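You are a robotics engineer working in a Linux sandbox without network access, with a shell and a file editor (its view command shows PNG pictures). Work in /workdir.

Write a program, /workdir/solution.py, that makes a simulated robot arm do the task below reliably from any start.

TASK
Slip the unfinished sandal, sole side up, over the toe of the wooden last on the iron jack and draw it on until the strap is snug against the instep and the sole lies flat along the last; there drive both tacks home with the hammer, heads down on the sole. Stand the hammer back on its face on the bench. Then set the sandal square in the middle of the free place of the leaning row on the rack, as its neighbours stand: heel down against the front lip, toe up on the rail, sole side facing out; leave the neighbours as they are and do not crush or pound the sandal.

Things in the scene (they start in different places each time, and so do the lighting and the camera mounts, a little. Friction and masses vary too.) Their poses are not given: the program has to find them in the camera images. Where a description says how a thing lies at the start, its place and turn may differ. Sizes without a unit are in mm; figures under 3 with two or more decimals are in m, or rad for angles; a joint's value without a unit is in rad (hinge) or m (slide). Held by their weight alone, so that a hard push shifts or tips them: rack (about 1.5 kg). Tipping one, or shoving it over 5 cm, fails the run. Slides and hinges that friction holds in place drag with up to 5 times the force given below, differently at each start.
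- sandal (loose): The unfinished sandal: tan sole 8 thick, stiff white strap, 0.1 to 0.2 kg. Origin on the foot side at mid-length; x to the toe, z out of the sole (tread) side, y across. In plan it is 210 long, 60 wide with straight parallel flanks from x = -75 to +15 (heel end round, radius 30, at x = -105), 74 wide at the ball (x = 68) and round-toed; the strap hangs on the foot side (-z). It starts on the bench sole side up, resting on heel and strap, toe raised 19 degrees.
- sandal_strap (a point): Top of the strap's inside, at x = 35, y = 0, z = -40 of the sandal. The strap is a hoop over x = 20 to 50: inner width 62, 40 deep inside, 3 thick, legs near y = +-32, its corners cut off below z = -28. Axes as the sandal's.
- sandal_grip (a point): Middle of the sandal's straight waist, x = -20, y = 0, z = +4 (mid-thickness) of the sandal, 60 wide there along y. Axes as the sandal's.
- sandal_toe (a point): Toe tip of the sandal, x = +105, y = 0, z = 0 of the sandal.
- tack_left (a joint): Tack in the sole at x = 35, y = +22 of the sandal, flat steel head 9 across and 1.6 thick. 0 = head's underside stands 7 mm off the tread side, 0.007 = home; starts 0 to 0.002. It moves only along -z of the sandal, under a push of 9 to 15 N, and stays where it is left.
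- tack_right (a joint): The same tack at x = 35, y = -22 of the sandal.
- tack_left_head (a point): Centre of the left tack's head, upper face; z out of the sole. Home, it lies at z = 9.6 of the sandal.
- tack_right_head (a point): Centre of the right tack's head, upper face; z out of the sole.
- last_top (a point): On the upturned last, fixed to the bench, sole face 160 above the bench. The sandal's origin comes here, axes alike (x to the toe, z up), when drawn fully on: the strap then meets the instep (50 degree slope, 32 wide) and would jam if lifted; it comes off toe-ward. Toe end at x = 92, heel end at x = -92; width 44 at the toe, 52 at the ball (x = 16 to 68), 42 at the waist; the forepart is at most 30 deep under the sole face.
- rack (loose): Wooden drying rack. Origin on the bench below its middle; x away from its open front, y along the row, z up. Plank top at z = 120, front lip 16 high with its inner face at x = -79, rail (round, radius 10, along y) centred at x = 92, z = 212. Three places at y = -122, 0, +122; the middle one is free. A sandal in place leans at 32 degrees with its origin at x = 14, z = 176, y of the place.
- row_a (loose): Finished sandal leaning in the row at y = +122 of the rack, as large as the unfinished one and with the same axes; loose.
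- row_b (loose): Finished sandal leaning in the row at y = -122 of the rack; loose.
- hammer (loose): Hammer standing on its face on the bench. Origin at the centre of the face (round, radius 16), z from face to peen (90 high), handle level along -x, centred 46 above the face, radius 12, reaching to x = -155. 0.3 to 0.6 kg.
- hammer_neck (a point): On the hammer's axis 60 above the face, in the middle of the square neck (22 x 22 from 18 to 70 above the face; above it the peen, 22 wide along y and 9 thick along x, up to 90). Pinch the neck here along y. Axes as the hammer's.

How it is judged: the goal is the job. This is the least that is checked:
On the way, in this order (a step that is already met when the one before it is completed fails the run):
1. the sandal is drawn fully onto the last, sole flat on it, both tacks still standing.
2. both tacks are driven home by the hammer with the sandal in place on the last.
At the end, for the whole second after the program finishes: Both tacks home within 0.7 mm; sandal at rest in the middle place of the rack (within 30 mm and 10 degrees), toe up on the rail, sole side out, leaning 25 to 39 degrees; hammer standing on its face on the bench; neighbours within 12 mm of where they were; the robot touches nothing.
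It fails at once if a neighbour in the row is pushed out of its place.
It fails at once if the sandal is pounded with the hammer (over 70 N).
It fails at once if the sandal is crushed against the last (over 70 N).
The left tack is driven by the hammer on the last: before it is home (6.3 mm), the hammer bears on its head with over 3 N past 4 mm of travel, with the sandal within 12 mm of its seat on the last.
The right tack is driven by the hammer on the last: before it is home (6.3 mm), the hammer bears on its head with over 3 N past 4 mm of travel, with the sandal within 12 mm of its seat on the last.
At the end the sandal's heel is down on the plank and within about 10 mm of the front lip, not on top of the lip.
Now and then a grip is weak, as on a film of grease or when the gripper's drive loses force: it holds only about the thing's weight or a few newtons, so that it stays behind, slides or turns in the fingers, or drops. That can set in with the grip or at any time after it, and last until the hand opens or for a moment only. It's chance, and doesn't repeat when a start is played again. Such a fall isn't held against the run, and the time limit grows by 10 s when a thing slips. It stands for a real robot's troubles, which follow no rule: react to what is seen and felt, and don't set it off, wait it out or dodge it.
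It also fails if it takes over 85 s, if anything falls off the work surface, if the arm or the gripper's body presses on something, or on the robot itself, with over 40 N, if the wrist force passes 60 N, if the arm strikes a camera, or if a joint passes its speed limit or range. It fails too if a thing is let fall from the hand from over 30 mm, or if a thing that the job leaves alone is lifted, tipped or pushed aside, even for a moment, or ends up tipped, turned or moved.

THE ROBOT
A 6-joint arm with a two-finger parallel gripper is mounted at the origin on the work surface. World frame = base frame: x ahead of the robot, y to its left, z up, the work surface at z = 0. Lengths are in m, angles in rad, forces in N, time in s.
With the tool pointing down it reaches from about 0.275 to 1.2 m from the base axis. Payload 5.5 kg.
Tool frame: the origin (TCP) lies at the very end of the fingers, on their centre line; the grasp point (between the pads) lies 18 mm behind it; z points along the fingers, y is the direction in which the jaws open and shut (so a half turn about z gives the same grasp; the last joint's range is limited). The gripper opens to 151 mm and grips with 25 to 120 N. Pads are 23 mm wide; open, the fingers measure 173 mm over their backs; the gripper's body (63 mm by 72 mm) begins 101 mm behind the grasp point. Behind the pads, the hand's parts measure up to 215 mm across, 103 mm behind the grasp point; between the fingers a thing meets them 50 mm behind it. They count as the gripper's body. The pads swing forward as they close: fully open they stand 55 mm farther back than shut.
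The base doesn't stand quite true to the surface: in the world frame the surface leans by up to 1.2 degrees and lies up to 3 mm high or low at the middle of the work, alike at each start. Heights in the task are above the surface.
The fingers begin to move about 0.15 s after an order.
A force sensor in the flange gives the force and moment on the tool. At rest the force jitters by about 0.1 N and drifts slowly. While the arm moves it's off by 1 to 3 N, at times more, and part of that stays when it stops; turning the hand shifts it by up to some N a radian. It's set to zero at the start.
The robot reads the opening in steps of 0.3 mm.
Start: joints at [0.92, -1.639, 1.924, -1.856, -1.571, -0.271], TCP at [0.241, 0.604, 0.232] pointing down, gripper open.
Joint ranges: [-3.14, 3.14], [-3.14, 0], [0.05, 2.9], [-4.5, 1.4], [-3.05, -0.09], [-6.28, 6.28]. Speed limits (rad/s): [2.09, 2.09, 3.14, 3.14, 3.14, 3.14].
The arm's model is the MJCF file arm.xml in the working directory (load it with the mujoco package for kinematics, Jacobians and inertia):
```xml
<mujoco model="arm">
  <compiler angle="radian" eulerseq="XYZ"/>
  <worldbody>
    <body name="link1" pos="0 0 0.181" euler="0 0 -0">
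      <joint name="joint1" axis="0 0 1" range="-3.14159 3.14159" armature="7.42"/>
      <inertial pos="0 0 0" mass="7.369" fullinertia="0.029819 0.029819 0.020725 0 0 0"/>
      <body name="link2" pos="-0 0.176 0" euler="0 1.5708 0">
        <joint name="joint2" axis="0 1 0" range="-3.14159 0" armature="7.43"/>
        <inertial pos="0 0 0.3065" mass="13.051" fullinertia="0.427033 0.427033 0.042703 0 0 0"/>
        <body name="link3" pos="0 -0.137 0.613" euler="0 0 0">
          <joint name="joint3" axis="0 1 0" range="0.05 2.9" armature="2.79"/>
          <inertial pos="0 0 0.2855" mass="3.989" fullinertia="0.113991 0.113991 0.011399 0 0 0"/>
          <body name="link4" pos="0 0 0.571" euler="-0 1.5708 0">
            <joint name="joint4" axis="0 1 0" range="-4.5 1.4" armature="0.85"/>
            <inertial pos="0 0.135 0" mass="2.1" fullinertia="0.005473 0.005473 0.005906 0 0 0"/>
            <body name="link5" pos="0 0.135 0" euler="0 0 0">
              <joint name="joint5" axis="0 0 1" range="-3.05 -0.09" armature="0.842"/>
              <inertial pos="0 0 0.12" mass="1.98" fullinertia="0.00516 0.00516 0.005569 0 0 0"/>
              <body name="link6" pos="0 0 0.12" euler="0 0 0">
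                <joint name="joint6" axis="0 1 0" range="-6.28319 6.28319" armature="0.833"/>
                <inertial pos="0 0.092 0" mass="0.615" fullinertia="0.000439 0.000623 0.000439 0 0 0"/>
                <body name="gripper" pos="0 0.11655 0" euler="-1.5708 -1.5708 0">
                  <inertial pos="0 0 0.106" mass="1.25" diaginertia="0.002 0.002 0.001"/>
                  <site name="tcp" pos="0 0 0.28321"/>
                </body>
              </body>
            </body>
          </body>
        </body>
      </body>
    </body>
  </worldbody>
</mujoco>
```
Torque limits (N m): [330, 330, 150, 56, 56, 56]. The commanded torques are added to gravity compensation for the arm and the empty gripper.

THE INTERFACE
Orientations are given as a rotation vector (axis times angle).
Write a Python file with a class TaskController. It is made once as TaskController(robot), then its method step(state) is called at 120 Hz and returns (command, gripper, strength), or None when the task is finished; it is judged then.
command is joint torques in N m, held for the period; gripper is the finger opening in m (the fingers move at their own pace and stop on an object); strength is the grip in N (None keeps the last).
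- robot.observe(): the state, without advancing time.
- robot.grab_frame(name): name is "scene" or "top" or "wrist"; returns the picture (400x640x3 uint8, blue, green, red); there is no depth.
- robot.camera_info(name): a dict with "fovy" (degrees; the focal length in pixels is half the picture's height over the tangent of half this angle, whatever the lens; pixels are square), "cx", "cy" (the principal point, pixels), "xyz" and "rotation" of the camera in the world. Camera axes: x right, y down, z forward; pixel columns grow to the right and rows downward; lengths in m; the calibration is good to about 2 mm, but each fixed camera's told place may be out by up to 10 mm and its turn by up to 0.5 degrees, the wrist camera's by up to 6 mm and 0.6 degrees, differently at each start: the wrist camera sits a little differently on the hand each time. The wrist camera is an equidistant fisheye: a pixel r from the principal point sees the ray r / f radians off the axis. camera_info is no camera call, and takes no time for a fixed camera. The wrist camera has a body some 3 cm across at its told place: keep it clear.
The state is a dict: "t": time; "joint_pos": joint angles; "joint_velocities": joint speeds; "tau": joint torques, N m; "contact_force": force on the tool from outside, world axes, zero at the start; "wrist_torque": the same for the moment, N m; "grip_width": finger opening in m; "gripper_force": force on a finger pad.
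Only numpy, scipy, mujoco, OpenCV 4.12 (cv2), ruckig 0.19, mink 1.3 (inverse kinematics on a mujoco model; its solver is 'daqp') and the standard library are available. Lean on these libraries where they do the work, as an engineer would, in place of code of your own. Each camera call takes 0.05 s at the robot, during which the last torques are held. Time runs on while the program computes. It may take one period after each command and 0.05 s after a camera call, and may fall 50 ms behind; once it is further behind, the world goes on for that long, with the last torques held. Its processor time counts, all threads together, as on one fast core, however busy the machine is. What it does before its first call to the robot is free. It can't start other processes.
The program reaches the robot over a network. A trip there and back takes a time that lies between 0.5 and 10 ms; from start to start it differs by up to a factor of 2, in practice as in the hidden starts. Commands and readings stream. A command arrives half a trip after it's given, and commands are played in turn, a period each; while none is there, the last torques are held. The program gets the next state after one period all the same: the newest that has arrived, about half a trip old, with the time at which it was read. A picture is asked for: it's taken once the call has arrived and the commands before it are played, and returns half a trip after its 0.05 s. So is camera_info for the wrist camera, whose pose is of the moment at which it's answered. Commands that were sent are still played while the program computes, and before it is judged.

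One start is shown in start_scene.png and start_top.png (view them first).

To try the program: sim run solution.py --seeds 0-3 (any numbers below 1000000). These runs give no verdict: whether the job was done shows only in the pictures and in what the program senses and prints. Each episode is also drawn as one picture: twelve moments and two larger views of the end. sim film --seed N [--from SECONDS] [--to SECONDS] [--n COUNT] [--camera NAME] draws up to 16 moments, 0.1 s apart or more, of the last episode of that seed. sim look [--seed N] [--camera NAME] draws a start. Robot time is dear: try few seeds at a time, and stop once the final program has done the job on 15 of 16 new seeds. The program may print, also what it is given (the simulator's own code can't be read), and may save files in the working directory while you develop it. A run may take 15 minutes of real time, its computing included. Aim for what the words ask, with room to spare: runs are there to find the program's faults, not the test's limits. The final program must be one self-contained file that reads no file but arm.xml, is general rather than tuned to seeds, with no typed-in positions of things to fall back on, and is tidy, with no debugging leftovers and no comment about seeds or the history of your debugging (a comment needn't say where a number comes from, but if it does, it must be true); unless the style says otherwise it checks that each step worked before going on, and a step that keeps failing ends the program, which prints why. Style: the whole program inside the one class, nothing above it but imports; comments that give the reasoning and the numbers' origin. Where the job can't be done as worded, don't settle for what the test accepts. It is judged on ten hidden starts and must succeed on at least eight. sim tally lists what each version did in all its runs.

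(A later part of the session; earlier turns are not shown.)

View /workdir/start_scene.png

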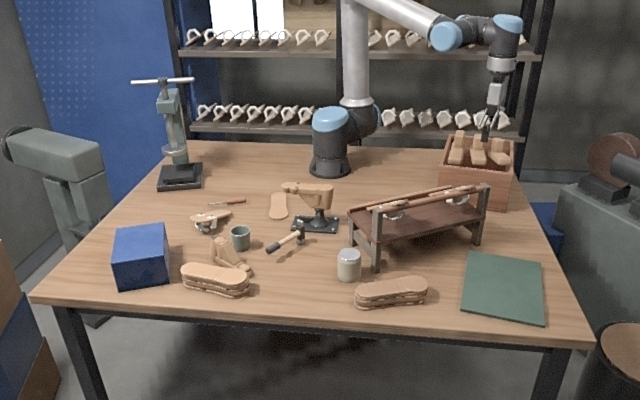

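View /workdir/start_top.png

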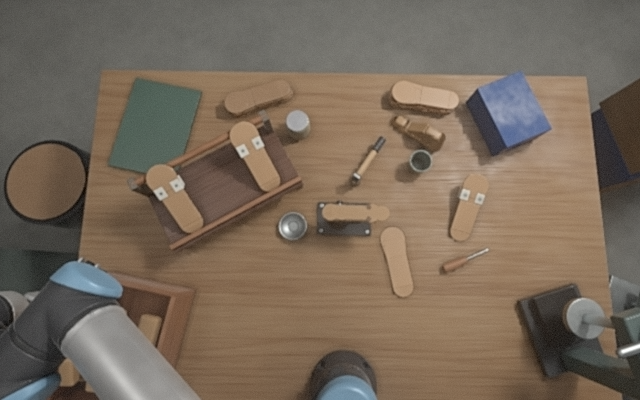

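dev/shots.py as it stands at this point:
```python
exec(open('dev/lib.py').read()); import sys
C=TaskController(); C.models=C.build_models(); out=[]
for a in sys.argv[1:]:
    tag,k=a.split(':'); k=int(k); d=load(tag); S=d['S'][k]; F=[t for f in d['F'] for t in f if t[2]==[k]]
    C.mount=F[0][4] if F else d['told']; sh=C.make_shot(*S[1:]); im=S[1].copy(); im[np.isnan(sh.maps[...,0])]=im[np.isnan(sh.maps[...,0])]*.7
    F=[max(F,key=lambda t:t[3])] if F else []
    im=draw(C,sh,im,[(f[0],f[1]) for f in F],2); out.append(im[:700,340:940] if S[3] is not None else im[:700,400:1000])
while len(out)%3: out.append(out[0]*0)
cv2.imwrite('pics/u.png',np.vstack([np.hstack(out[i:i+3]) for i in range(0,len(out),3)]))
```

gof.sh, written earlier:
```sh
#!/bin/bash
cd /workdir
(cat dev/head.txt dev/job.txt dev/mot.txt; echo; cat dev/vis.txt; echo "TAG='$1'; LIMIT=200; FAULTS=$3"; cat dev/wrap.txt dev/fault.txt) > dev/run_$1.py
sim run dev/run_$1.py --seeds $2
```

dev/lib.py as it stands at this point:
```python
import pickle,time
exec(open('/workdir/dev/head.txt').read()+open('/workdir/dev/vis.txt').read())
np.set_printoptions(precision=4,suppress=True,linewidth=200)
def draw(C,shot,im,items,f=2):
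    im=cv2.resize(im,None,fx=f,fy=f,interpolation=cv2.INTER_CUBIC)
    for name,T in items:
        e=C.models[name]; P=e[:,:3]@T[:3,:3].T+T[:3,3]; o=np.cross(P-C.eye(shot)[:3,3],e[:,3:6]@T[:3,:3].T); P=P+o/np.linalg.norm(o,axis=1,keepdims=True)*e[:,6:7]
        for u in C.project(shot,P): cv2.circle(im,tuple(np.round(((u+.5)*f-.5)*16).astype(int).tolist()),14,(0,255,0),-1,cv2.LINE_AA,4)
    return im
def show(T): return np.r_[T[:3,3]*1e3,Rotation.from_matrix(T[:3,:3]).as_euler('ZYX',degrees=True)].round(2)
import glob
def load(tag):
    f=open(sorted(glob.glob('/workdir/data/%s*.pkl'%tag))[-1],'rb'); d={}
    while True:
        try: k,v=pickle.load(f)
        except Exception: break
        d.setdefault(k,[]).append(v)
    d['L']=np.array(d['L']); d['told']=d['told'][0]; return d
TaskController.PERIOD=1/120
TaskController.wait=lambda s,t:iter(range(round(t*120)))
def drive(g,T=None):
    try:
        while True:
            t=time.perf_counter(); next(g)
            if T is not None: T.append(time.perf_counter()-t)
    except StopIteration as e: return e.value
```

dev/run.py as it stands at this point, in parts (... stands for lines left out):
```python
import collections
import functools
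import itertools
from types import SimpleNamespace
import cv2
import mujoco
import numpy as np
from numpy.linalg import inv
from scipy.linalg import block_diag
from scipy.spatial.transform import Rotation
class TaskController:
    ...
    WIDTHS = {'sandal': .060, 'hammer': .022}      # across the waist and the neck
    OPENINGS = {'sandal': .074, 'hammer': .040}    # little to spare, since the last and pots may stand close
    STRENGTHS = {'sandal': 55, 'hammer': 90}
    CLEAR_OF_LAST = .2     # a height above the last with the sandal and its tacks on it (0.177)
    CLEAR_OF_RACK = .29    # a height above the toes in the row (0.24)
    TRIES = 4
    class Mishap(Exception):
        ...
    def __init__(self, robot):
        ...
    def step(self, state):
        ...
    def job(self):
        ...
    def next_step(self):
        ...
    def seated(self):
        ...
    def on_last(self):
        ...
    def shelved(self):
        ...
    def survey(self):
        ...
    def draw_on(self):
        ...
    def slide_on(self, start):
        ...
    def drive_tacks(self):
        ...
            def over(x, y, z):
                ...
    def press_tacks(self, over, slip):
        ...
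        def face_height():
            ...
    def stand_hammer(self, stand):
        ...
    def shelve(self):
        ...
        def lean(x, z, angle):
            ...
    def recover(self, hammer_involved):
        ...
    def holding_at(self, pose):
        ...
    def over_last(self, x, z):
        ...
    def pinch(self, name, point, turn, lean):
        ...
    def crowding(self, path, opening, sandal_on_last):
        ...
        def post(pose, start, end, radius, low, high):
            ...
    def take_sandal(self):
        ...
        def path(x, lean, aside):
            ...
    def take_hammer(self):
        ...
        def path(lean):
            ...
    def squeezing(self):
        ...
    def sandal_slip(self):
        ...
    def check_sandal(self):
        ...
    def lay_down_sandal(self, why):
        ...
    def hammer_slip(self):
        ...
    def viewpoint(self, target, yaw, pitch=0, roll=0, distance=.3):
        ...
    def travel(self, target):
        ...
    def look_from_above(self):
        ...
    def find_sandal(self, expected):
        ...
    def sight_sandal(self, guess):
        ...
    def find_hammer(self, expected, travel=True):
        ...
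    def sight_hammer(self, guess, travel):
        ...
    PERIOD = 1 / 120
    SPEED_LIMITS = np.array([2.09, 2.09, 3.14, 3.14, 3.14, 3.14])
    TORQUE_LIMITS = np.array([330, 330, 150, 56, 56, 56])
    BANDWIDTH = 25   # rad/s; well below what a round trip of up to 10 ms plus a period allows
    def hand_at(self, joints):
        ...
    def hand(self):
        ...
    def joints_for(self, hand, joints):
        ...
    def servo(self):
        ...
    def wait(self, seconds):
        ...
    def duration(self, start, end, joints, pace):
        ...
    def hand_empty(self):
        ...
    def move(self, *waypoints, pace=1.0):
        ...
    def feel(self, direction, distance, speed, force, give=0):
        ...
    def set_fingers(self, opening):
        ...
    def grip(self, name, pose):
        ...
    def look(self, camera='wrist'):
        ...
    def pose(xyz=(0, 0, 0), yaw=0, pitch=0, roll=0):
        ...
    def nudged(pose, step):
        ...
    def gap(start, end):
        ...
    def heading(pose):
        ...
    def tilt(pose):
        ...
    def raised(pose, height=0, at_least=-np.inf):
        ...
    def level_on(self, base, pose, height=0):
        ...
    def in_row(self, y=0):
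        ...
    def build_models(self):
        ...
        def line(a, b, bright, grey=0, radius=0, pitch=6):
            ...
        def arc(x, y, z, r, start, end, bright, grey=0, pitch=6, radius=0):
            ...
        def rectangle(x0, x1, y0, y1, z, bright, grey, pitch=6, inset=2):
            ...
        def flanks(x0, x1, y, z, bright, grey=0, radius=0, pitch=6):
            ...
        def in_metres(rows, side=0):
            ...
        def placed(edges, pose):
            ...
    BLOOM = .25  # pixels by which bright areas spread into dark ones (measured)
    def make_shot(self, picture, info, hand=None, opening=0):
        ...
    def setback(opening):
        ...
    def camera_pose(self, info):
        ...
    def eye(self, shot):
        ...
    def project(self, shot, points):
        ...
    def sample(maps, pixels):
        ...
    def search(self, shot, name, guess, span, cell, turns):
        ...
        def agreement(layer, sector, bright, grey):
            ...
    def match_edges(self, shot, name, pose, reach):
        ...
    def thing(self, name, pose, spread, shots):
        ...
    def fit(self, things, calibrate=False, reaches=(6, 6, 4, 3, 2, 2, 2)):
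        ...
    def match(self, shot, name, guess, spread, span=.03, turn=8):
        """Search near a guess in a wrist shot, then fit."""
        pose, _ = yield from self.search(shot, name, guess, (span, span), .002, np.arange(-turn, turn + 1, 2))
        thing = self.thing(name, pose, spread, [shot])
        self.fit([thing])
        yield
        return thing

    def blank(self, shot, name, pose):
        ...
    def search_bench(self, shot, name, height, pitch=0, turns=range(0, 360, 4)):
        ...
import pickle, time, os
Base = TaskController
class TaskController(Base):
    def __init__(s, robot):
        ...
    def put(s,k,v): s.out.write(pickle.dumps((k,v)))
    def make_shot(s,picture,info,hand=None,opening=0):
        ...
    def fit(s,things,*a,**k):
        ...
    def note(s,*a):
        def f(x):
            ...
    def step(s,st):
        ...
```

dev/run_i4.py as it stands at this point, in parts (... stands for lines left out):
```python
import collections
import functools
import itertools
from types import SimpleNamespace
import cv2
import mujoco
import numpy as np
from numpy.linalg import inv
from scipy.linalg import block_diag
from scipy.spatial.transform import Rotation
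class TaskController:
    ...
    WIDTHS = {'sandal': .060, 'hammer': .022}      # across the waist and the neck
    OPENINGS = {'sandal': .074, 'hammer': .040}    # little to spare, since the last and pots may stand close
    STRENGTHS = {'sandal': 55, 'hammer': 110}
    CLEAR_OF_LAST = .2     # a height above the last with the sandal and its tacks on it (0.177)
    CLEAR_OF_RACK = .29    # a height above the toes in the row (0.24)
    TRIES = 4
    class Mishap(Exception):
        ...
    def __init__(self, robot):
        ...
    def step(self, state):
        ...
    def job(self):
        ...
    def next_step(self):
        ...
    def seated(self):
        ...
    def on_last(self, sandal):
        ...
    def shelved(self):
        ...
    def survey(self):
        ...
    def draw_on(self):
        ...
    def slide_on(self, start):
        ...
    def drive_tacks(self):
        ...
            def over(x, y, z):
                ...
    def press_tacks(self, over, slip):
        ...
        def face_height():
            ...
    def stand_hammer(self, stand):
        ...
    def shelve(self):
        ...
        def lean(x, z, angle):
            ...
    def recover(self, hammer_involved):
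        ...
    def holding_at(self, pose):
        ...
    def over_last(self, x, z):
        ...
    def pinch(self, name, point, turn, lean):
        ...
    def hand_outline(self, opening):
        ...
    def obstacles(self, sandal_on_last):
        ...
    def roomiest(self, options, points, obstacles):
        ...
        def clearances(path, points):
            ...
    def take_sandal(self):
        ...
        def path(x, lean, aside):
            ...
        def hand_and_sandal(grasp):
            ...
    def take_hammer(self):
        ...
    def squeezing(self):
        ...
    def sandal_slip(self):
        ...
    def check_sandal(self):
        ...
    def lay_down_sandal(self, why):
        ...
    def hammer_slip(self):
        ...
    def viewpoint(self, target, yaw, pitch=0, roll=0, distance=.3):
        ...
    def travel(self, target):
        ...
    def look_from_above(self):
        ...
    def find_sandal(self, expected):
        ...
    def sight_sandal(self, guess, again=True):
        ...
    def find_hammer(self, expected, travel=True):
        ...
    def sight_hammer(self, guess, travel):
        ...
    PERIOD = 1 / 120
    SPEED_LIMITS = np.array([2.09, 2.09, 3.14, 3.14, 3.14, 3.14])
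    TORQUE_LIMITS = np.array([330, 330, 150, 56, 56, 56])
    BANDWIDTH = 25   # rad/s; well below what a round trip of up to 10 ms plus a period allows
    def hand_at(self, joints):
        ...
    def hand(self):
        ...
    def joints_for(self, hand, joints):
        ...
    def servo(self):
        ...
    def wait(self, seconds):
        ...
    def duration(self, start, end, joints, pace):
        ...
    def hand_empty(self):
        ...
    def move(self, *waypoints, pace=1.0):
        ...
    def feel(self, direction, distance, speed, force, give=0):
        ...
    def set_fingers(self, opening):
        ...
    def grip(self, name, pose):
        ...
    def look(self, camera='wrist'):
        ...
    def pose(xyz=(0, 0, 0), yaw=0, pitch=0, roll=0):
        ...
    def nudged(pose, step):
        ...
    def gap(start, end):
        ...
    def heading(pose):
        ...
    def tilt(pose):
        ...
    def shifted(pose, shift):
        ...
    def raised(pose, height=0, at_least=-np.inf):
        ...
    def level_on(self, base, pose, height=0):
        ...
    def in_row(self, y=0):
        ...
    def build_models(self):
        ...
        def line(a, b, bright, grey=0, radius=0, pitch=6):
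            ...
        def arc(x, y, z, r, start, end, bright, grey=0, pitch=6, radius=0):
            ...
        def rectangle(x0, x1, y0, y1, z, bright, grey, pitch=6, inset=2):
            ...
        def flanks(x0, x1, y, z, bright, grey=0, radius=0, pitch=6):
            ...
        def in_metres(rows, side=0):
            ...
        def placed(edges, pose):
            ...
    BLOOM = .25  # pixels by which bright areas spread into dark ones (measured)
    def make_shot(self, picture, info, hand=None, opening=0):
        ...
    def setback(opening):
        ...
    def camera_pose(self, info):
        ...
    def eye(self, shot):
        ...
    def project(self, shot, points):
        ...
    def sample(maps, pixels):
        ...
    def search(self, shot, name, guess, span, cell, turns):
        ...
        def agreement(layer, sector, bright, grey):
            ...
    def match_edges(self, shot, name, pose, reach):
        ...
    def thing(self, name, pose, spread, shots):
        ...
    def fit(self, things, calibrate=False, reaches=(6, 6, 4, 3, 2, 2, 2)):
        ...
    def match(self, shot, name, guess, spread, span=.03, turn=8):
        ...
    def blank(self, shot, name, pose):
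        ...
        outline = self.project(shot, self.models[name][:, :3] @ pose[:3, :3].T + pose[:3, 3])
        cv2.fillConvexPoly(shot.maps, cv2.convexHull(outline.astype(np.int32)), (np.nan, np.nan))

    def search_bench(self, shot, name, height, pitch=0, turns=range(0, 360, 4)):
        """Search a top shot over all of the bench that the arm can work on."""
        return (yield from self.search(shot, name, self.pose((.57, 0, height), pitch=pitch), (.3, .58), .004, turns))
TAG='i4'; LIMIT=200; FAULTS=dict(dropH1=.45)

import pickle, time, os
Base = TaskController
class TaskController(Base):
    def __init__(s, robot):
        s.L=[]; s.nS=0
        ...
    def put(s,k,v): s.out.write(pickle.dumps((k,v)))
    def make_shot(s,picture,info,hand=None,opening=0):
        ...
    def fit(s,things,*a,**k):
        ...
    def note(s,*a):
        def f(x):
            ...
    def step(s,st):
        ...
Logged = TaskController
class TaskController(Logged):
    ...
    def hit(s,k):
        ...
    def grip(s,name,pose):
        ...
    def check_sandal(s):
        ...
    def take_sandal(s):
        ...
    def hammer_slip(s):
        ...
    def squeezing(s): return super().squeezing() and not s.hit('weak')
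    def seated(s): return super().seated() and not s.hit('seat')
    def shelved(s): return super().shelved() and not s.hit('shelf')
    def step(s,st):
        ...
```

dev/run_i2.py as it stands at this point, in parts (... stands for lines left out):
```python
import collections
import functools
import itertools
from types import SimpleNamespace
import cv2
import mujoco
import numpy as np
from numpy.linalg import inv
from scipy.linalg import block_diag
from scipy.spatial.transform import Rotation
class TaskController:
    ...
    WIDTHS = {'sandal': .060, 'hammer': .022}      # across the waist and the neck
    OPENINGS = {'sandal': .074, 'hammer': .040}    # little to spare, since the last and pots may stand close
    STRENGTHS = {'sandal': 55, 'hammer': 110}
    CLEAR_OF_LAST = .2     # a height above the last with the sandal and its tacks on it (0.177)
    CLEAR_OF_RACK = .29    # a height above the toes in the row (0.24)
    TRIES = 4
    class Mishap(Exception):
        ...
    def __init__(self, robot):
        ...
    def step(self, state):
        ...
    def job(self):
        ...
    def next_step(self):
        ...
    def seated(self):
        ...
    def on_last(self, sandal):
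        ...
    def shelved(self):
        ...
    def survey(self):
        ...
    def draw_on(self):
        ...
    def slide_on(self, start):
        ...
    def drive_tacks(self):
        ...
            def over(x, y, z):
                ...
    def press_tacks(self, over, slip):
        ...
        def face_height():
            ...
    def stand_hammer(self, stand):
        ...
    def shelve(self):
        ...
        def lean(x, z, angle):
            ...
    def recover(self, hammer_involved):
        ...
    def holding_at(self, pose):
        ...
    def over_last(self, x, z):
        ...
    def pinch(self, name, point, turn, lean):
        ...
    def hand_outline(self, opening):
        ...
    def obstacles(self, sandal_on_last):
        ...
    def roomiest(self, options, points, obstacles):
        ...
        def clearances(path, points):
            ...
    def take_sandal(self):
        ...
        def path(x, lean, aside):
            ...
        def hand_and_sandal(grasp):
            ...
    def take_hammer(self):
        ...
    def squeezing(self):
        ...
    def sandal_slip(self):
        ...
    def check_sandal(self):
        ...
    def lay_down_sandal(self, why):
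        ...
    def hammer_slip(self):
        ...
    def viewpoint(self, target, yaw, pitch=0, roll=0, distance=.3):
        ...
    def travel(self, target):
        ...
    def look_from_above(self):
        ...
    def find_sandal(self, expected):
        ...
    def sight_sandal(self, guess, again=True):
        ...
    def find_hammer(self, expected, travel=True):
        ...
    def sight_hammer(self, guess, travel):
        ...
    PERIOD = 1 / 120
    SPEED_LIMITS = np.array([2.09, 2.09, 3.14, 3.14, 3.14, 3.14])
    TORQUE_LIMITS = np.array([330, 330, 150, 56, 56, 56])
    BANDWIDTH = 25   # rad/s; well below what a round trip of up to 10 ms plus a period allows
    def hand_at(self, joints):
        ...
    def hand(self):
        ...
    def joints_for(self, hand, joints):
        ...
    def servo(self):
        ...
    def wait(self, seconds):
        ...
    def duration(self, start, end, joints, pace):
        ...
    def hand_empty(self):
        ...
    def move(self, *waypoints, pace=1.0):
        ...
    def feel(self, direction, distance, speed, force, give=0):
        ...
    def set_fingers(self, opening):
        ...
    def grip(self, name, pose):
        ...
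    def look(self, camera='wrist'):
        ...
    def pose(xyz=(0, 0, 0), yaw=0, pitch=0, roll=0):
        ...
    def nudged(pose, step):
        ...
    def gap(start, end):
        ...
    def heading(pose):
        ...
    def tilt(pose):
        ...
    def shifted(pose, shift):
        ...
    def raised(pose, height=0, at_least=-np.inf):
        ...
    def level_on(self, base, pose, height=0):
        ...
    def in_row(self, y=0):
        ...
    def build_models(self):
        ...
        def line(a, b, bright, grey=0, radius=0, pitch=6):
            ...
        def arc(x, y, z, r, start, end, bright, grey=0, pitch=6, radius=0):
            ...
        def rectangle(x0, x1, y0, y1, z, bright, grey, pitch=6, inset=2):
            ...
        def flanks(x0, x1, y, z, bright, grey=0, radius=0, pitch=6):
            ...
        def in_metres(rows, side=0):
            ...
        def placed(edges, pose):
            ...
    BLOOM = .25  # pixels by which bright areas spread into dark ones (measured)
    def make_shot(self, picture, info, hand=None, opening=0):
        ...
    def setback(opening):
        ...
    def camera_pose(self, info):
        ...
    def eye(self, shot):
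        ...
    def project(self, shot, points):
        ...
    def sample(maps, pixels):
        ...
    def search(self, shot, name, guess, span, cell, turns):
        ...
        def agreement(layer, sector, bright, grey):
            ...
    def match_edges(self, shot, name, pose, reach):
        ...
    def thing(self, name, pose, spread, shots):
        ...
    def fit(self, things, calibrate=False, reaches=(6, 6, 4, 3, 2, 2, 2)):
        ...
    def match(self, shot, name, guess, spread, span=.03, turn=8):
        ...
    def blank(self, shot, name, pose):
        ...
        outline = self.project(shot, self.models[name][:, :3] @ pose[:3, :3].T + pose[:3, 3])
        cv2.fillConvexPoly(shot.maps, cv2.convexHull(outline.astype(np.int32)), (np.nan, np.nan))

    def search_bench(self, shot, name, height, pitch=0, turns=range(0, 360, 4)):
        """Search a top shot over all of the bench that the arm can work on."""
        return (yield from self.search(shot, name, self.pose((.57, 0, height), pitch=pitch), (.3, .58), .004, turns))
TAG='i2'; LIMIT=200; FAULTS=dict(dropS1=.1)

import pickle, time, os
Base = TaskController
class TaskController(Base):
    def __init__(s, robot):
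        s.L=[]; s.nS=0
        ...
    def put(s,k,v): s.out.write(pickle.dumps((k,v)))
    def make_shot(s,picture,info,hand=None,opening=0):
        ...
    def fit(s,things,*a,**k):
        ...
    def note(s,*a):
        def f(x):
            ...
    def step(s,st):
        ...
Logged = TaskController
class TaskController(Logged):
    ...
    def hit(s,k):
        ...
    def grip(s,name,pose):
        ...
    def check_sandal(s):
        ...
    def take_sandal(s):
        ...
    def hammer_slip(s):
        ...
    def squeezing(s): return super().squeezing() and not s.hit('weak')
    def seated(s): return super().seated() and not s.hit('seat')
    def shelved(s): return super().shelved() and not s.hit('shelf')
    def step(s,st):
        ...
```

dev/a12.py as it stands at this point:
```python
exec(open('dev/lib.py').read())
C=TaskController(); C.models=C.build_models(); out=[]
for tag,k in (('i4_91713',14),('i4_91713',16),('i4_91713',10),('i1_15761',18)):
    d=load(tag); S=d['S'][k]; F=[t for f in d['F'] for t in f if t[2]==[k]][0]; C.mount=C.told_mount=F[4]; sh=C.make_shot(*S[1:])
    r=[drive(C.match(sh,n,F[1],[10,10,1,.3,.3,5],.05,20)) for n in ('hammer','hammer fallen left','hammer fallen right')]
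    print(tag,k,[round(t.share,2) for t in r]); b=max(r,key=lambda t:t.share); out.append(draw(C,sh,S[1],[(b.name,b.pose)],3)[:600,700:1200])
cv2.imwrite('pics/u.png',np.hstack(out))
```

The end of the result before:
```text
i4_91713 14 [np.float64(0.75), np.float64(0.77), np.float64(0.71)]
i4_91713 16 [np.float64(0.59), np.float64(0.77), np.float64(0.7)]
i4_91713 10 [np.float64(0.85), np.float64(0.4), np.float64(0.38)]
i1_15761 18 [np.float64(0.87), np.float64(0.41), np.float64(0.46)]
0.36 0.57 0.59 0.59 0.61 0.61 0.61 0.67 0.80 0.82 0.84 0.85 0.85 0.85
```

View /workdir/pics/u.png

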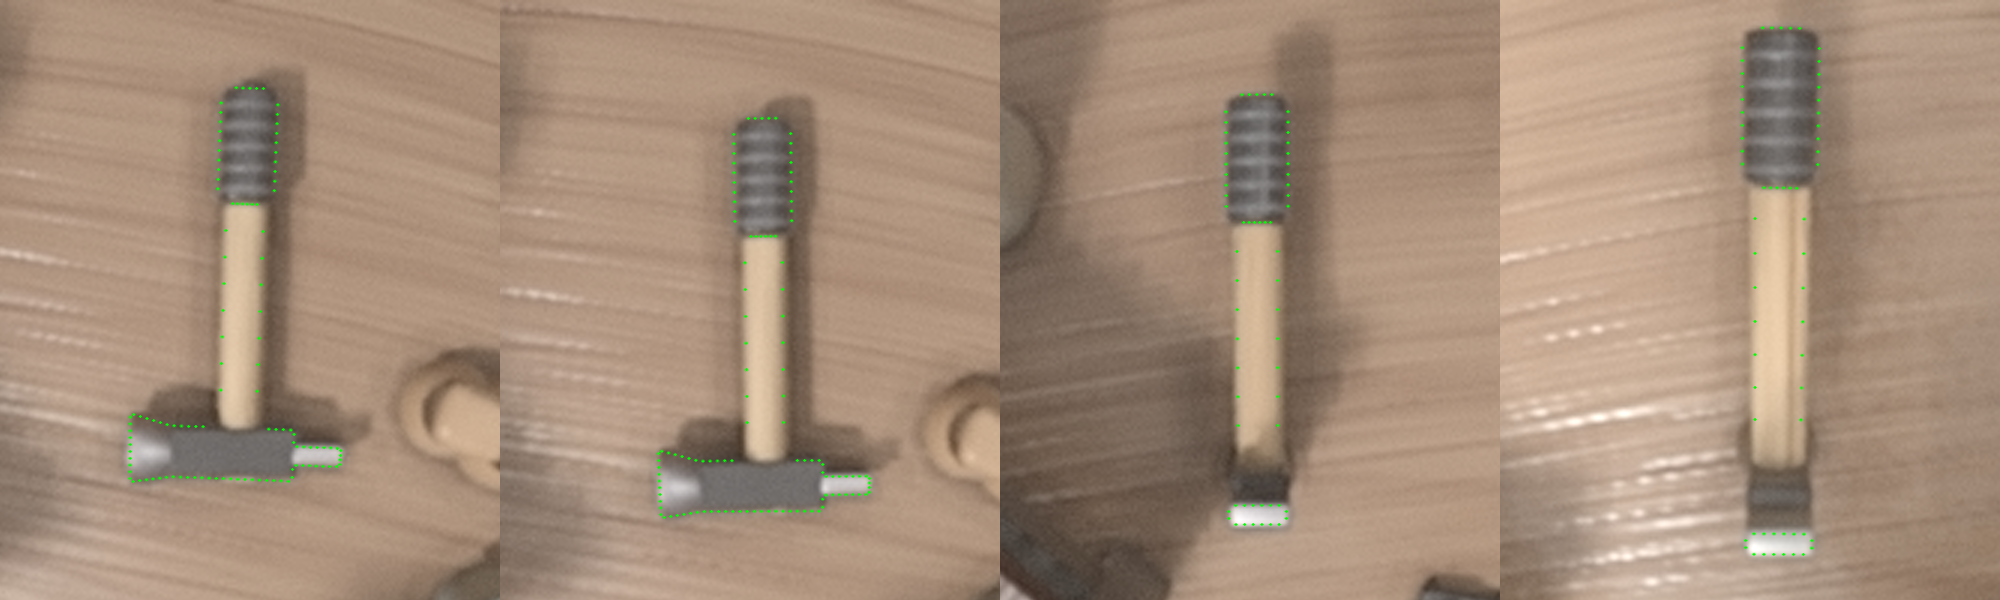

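```bash
cd /workdir; python3 - <<'E'
s=open('dev/vis.txt').read()
s=s.replace("pose, _ = yield from self.search(shot, name, guess, (span","pose, score = yield from self.search(shot, name, guess, (span")
s=s.replace("        thing = self.thing(name, pose, spread, [shot])\n","        thing = self.thing(name, pose, spread, [shot])\n        thing.score = score\n")
open('dev/vis.txt','w').write(s)
s=open('dev/job.txt').read()
a=s.index("        share, pose = seen.share, seen.pose")
s=s[:a]+'''        self.note('hammer', seen)
        if seen.share < .85:
            # It may lie on either side, where only the greyness of the head's outline tells face from peen.
            sides = []
            for name, roll in (('hammer fallen left', -90), ('hammer fallen right', 90)):
                sides.append(((yield from self.match(shot, name, upright, spread, .05, 20)), roll))
                self.note('  or', sides[-1][0], sides[-1][0].score)
            fallen, roll = max(sides, key=lambda side: side[0].share + 2 * side[0].score)
            if fallen.share > max(.6, seen.share - .05):
                self.hammer = fallen.pose @ self.pose((0, 0, .013), roll=roll) @ self.pose((0, 0, -.046))
                return True
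            # Or it may rest on the rim of its face and the butt of its handle, 13 degrees over.
            leaning = upright @ self.pose((-.016, 0, 0), pitch=-13) @ self.pose((.016, 0, 0))
            other = yield from self.match(shot, 'hammer', leaning, spread, .04, 16)
            self.note('  or', other)
            if other.share > seen.share + .1:
                seen = other
        if seen.share > .6:
            self.hammer = seen.pose
        return seen.share > .6

'''
open('dev/job.txt','w').write(s)
E
sed -i 's/\[round(t.share,2) for t in r\]/[(round(float(t.share),2),round(float(t.score),2)) for t in r]/' dev/a12.py; python3 dev/a12.py
dev/gof.sh j1 100 "dict(dropH1=.45)"; dev/gof.sh j2 102 "dict(dropH3=1.2)"; dev/gof.sh j3 104 "dict(dropS1=.1)"; for t in j1 j2 j3; do echo == $t; grep -A20 FAULT data/${t}_*.txt | cut -c1-150; done
```

```text
i4_91713 14 [(0.75, 0.62), (0.77, 0.85), (0.71, 0.74)]
i4_91713 16 [(0.59, 0.62), (0.77, 0.86), (0.7, 0.74)]
i4_91713 10 [(0.85, 0.93), (0.4, 0.39), (0.38, 0.4)]
i1_15761 18 [(0.87, 0.94), (0.41, 0.42), (0.46, 0.42)]
seed 100: ran (86.82 s, 0.05 s of it while the program computed)
  peaks (forces smoothed over 0.04 s; joint_speed as a share of its limit): {'wrist_N': 20.34, 'joint_speed': 0.71}
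  printed:
    tag j1_91713
    28.4 s, drive_tacks: the hammer is out of the fingers; looking again.
    Done at 85.5 s.
seed 100 drawn, picture: /workdir/pics/film_36_100.png
1 run
seed 102: stopped at 42.28 s: the arm or the gripper's body pressed on something with over 40 N (gripper body/arm wrist3 on row_b_c1) (42.28 s)
  peaks (forces smoothed over 0.04 s; joint_speed as a share of its limit): {'wrist_N': 48.16, 'joint_speed': 0.7}
  printed:
    tag j2_27337
    35.5 s, drive_tacks: the hammer is out of the fingers; looking again.
seed 102 drawn, picture: /workdir/pics/film_37_102.png
1 run
seed 104: ran (37.0 s)
  peaks (forces smoothed over 0.04 s; joint_speed as a share of its limit): {'wrist_N': 9.06, 'joint_speed': 0.73}
  printed:
    tag j3_47133
    18.5 s, draw_on: the sandal is out of the fingers; looking again.
    Stopped at 35.7 s: the sandal is nowhere to be seen sole side up.
seed 104 drawn, picture: /workdir/pics/film_38_104.png
1 run
== j1
27.1 w18.1 g111 FAULT dropH
29.8 w40.1 g0 hammer hammer [590.9 -26.8 -3.7 171.9 1.1 -0.1] q=0.23 #12
29.8 w40.1 g0   or hammer fallen left [559.8 -52.9 -3.5 171.9 1.2 -0.1] q=0.38 #12 0.3037
29.9 w40.1 g0   or hammer fallen right [560.9 -51.1 -3.8 157.0 1.1 -0.2] q=0.39 #12 0.2688
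29.9 w40.1 g0   or hammer [563.9 -30.3 -0.2 -173.3 -11.7 -0.2] q=0.25 #12
35.2 w40.1 g0 hammer hammer [707.2 -31.7 -1.3 -169.9 1.1 0.2] q=0.66 #14
35.2 w40.1 g0   or hammer fallen left [710.2 -30.4 -1.3 -169.4 1.1 0.2] q=0.76 #14 0.8608
35.2 w40.1 g0   or hammer fallen right [709.7 -29.4 -1.2 -170.0 1.1 0.2] q=0.77 #14 0.74
37.8 w74.0 g0 sandal sandal [495.2 -98.2 155.2 -107.6 0.4 0.8] q=0.99 #15
37.8 w74.0 g0 room 0.063 0.003557 [-98.5 198.2 -149.0 28.4 44.8 -179.7] [0.0 2.1 79.9 90.0 -45.0 180.0]
37.9 w74.0 g0 room 0.1216 0.001882 [-184.6 83.8 -80.4 -30.7 -45.0 -179.5] [60.0 -67.2 -49.7 -49.5 -21.6 -66.6]
45.4 w3.9 g82 righted True [0.1 0.5 1.4 -40.0 0.0 0.1]
48.6 w40.1 g0 hammer hammer [639.2 58.6 -2.6 131.7 0.7 -0.8] q=0.92 #16
48.6 w40.1 g0 seated? [0.3 0.0 0.4 0.4 0.1 -0.3]
49.2 w40.1 g0 hammer hammer [639.5 59.0 -2.4 131.4 0.8 -0.9] q=0.93 #17
49.2 w40.1 g0 room 0 0.03285 [-194.8 83.4 -114.7 59.0 11.7 -179.9] [4.9 0.0 45.7 180.0 12.0 180.0]
51.4 w18.1 g111 hammer in hand held hammer [639.9 60.6 14.5 130.9 0.8 -0.5] q=0.84 #18 [ 0.0007 -0.0006  0.0023]
53.0 w17.8 g114 hammer in hand held hammer [495.1 -92.2 198.2 131.6 0.1 -0.8] q=0.84 #19 [ 0.0009 -0.0006 -0.0081]
54.9 w17.8 g114 hammer in hand held hammer [639.4 60.6 41.0 131.2 0.2 -0.7] q=0.85 #20 [ 0.0009 -0.0006 -0.0079]
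56.1 w17.8 g116 stand True [-0.3 -0.4 5.1 -0.0 0.0 -0.0]
57.2 w40.1 g0 hammer hammer [638.8 62.4 -2.6 131.1 0.7 -0.9] q=0.92 #21
== j2
33.6 w18.1 g111 FAULT dropH
35.3 w21.7 g0 hammer in hand held hammer [592.2 -1.4 46.2 170.8 1.1 0.0] q=0.31 #14 [0.0008 0.0011 0.0022]
37.0 w40.1 g0 hammer hammer [607.1 -6.2 -5.8 173.5 1.0 -0.3] q=0.56 #15
37.0 w40.1 g0   or hammer fallen left [605.5 -6.4 -6.0 173.3 0.9 -0.3] q=0.57 #15 0.4593
37.0 w40.1 g0   or hammer fallen right [610.0 -6.6 -5.8 173.2 0.9 -0.3] q=0.62 #15 0.4654
38.8 w74.0 g0 sandal sandal [471.5 -7.3 153.6 -94.5 0.7 1.5] q=0.98 #16
38.8 w74.0 g0 room 0.1172 4.419e-06 [-43.3 135.3 -152.6 178.2 45.5 -179.2] [-0.0 -2.1 79.9 -90.0 -45.0 180.0]
38.8 w74.0 g0 room 0 0.03046 [-14.7 115.7 -83.1 175.9 -44.5 -179.3] [19.0 66.9 50.0 91.2 -45.0 -1.7]
== j3
17.5 w57.9 g63 FAULT dropS
18.5 w56.4 g0 in hand sandal [445.0 -195.9 156.9 -103.3 28.3 0.0] q=0.36 #8 [12.0 -6.3 -1.7 0.8 27.9 -1.3]
21.1 w74.0 g0 sandal sandal [451.1 -244.9 142.2 -87.5 10.5 26.1] q=0.39 #10
25.6 w74.0 g0 from above [386.0 -344.0 34.0 84.0 -19.0 0.0] 0.6264
33.1 w74.0 g0 sandal sandal [394.9 -356.3 24.1 83.8 -8.8 -8.3] q=0.58 #13
33.1 w74.0 g0 from above [382.0 -308.0 154.0 84.0 -19.0 0.0] 0.5929
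35.7 w74.0 g0 sandal sandal [421.0 -238.2 147.8 65.4 -39.3 40.1] q=0.48 #15
```

```bash
cd /workdir; python3 dev/shots.py j2_27337:15 j3_47133:13 j1_91713:16
```

View /workdir/pics/u.png

View /workdir/pics/film_37_102.png

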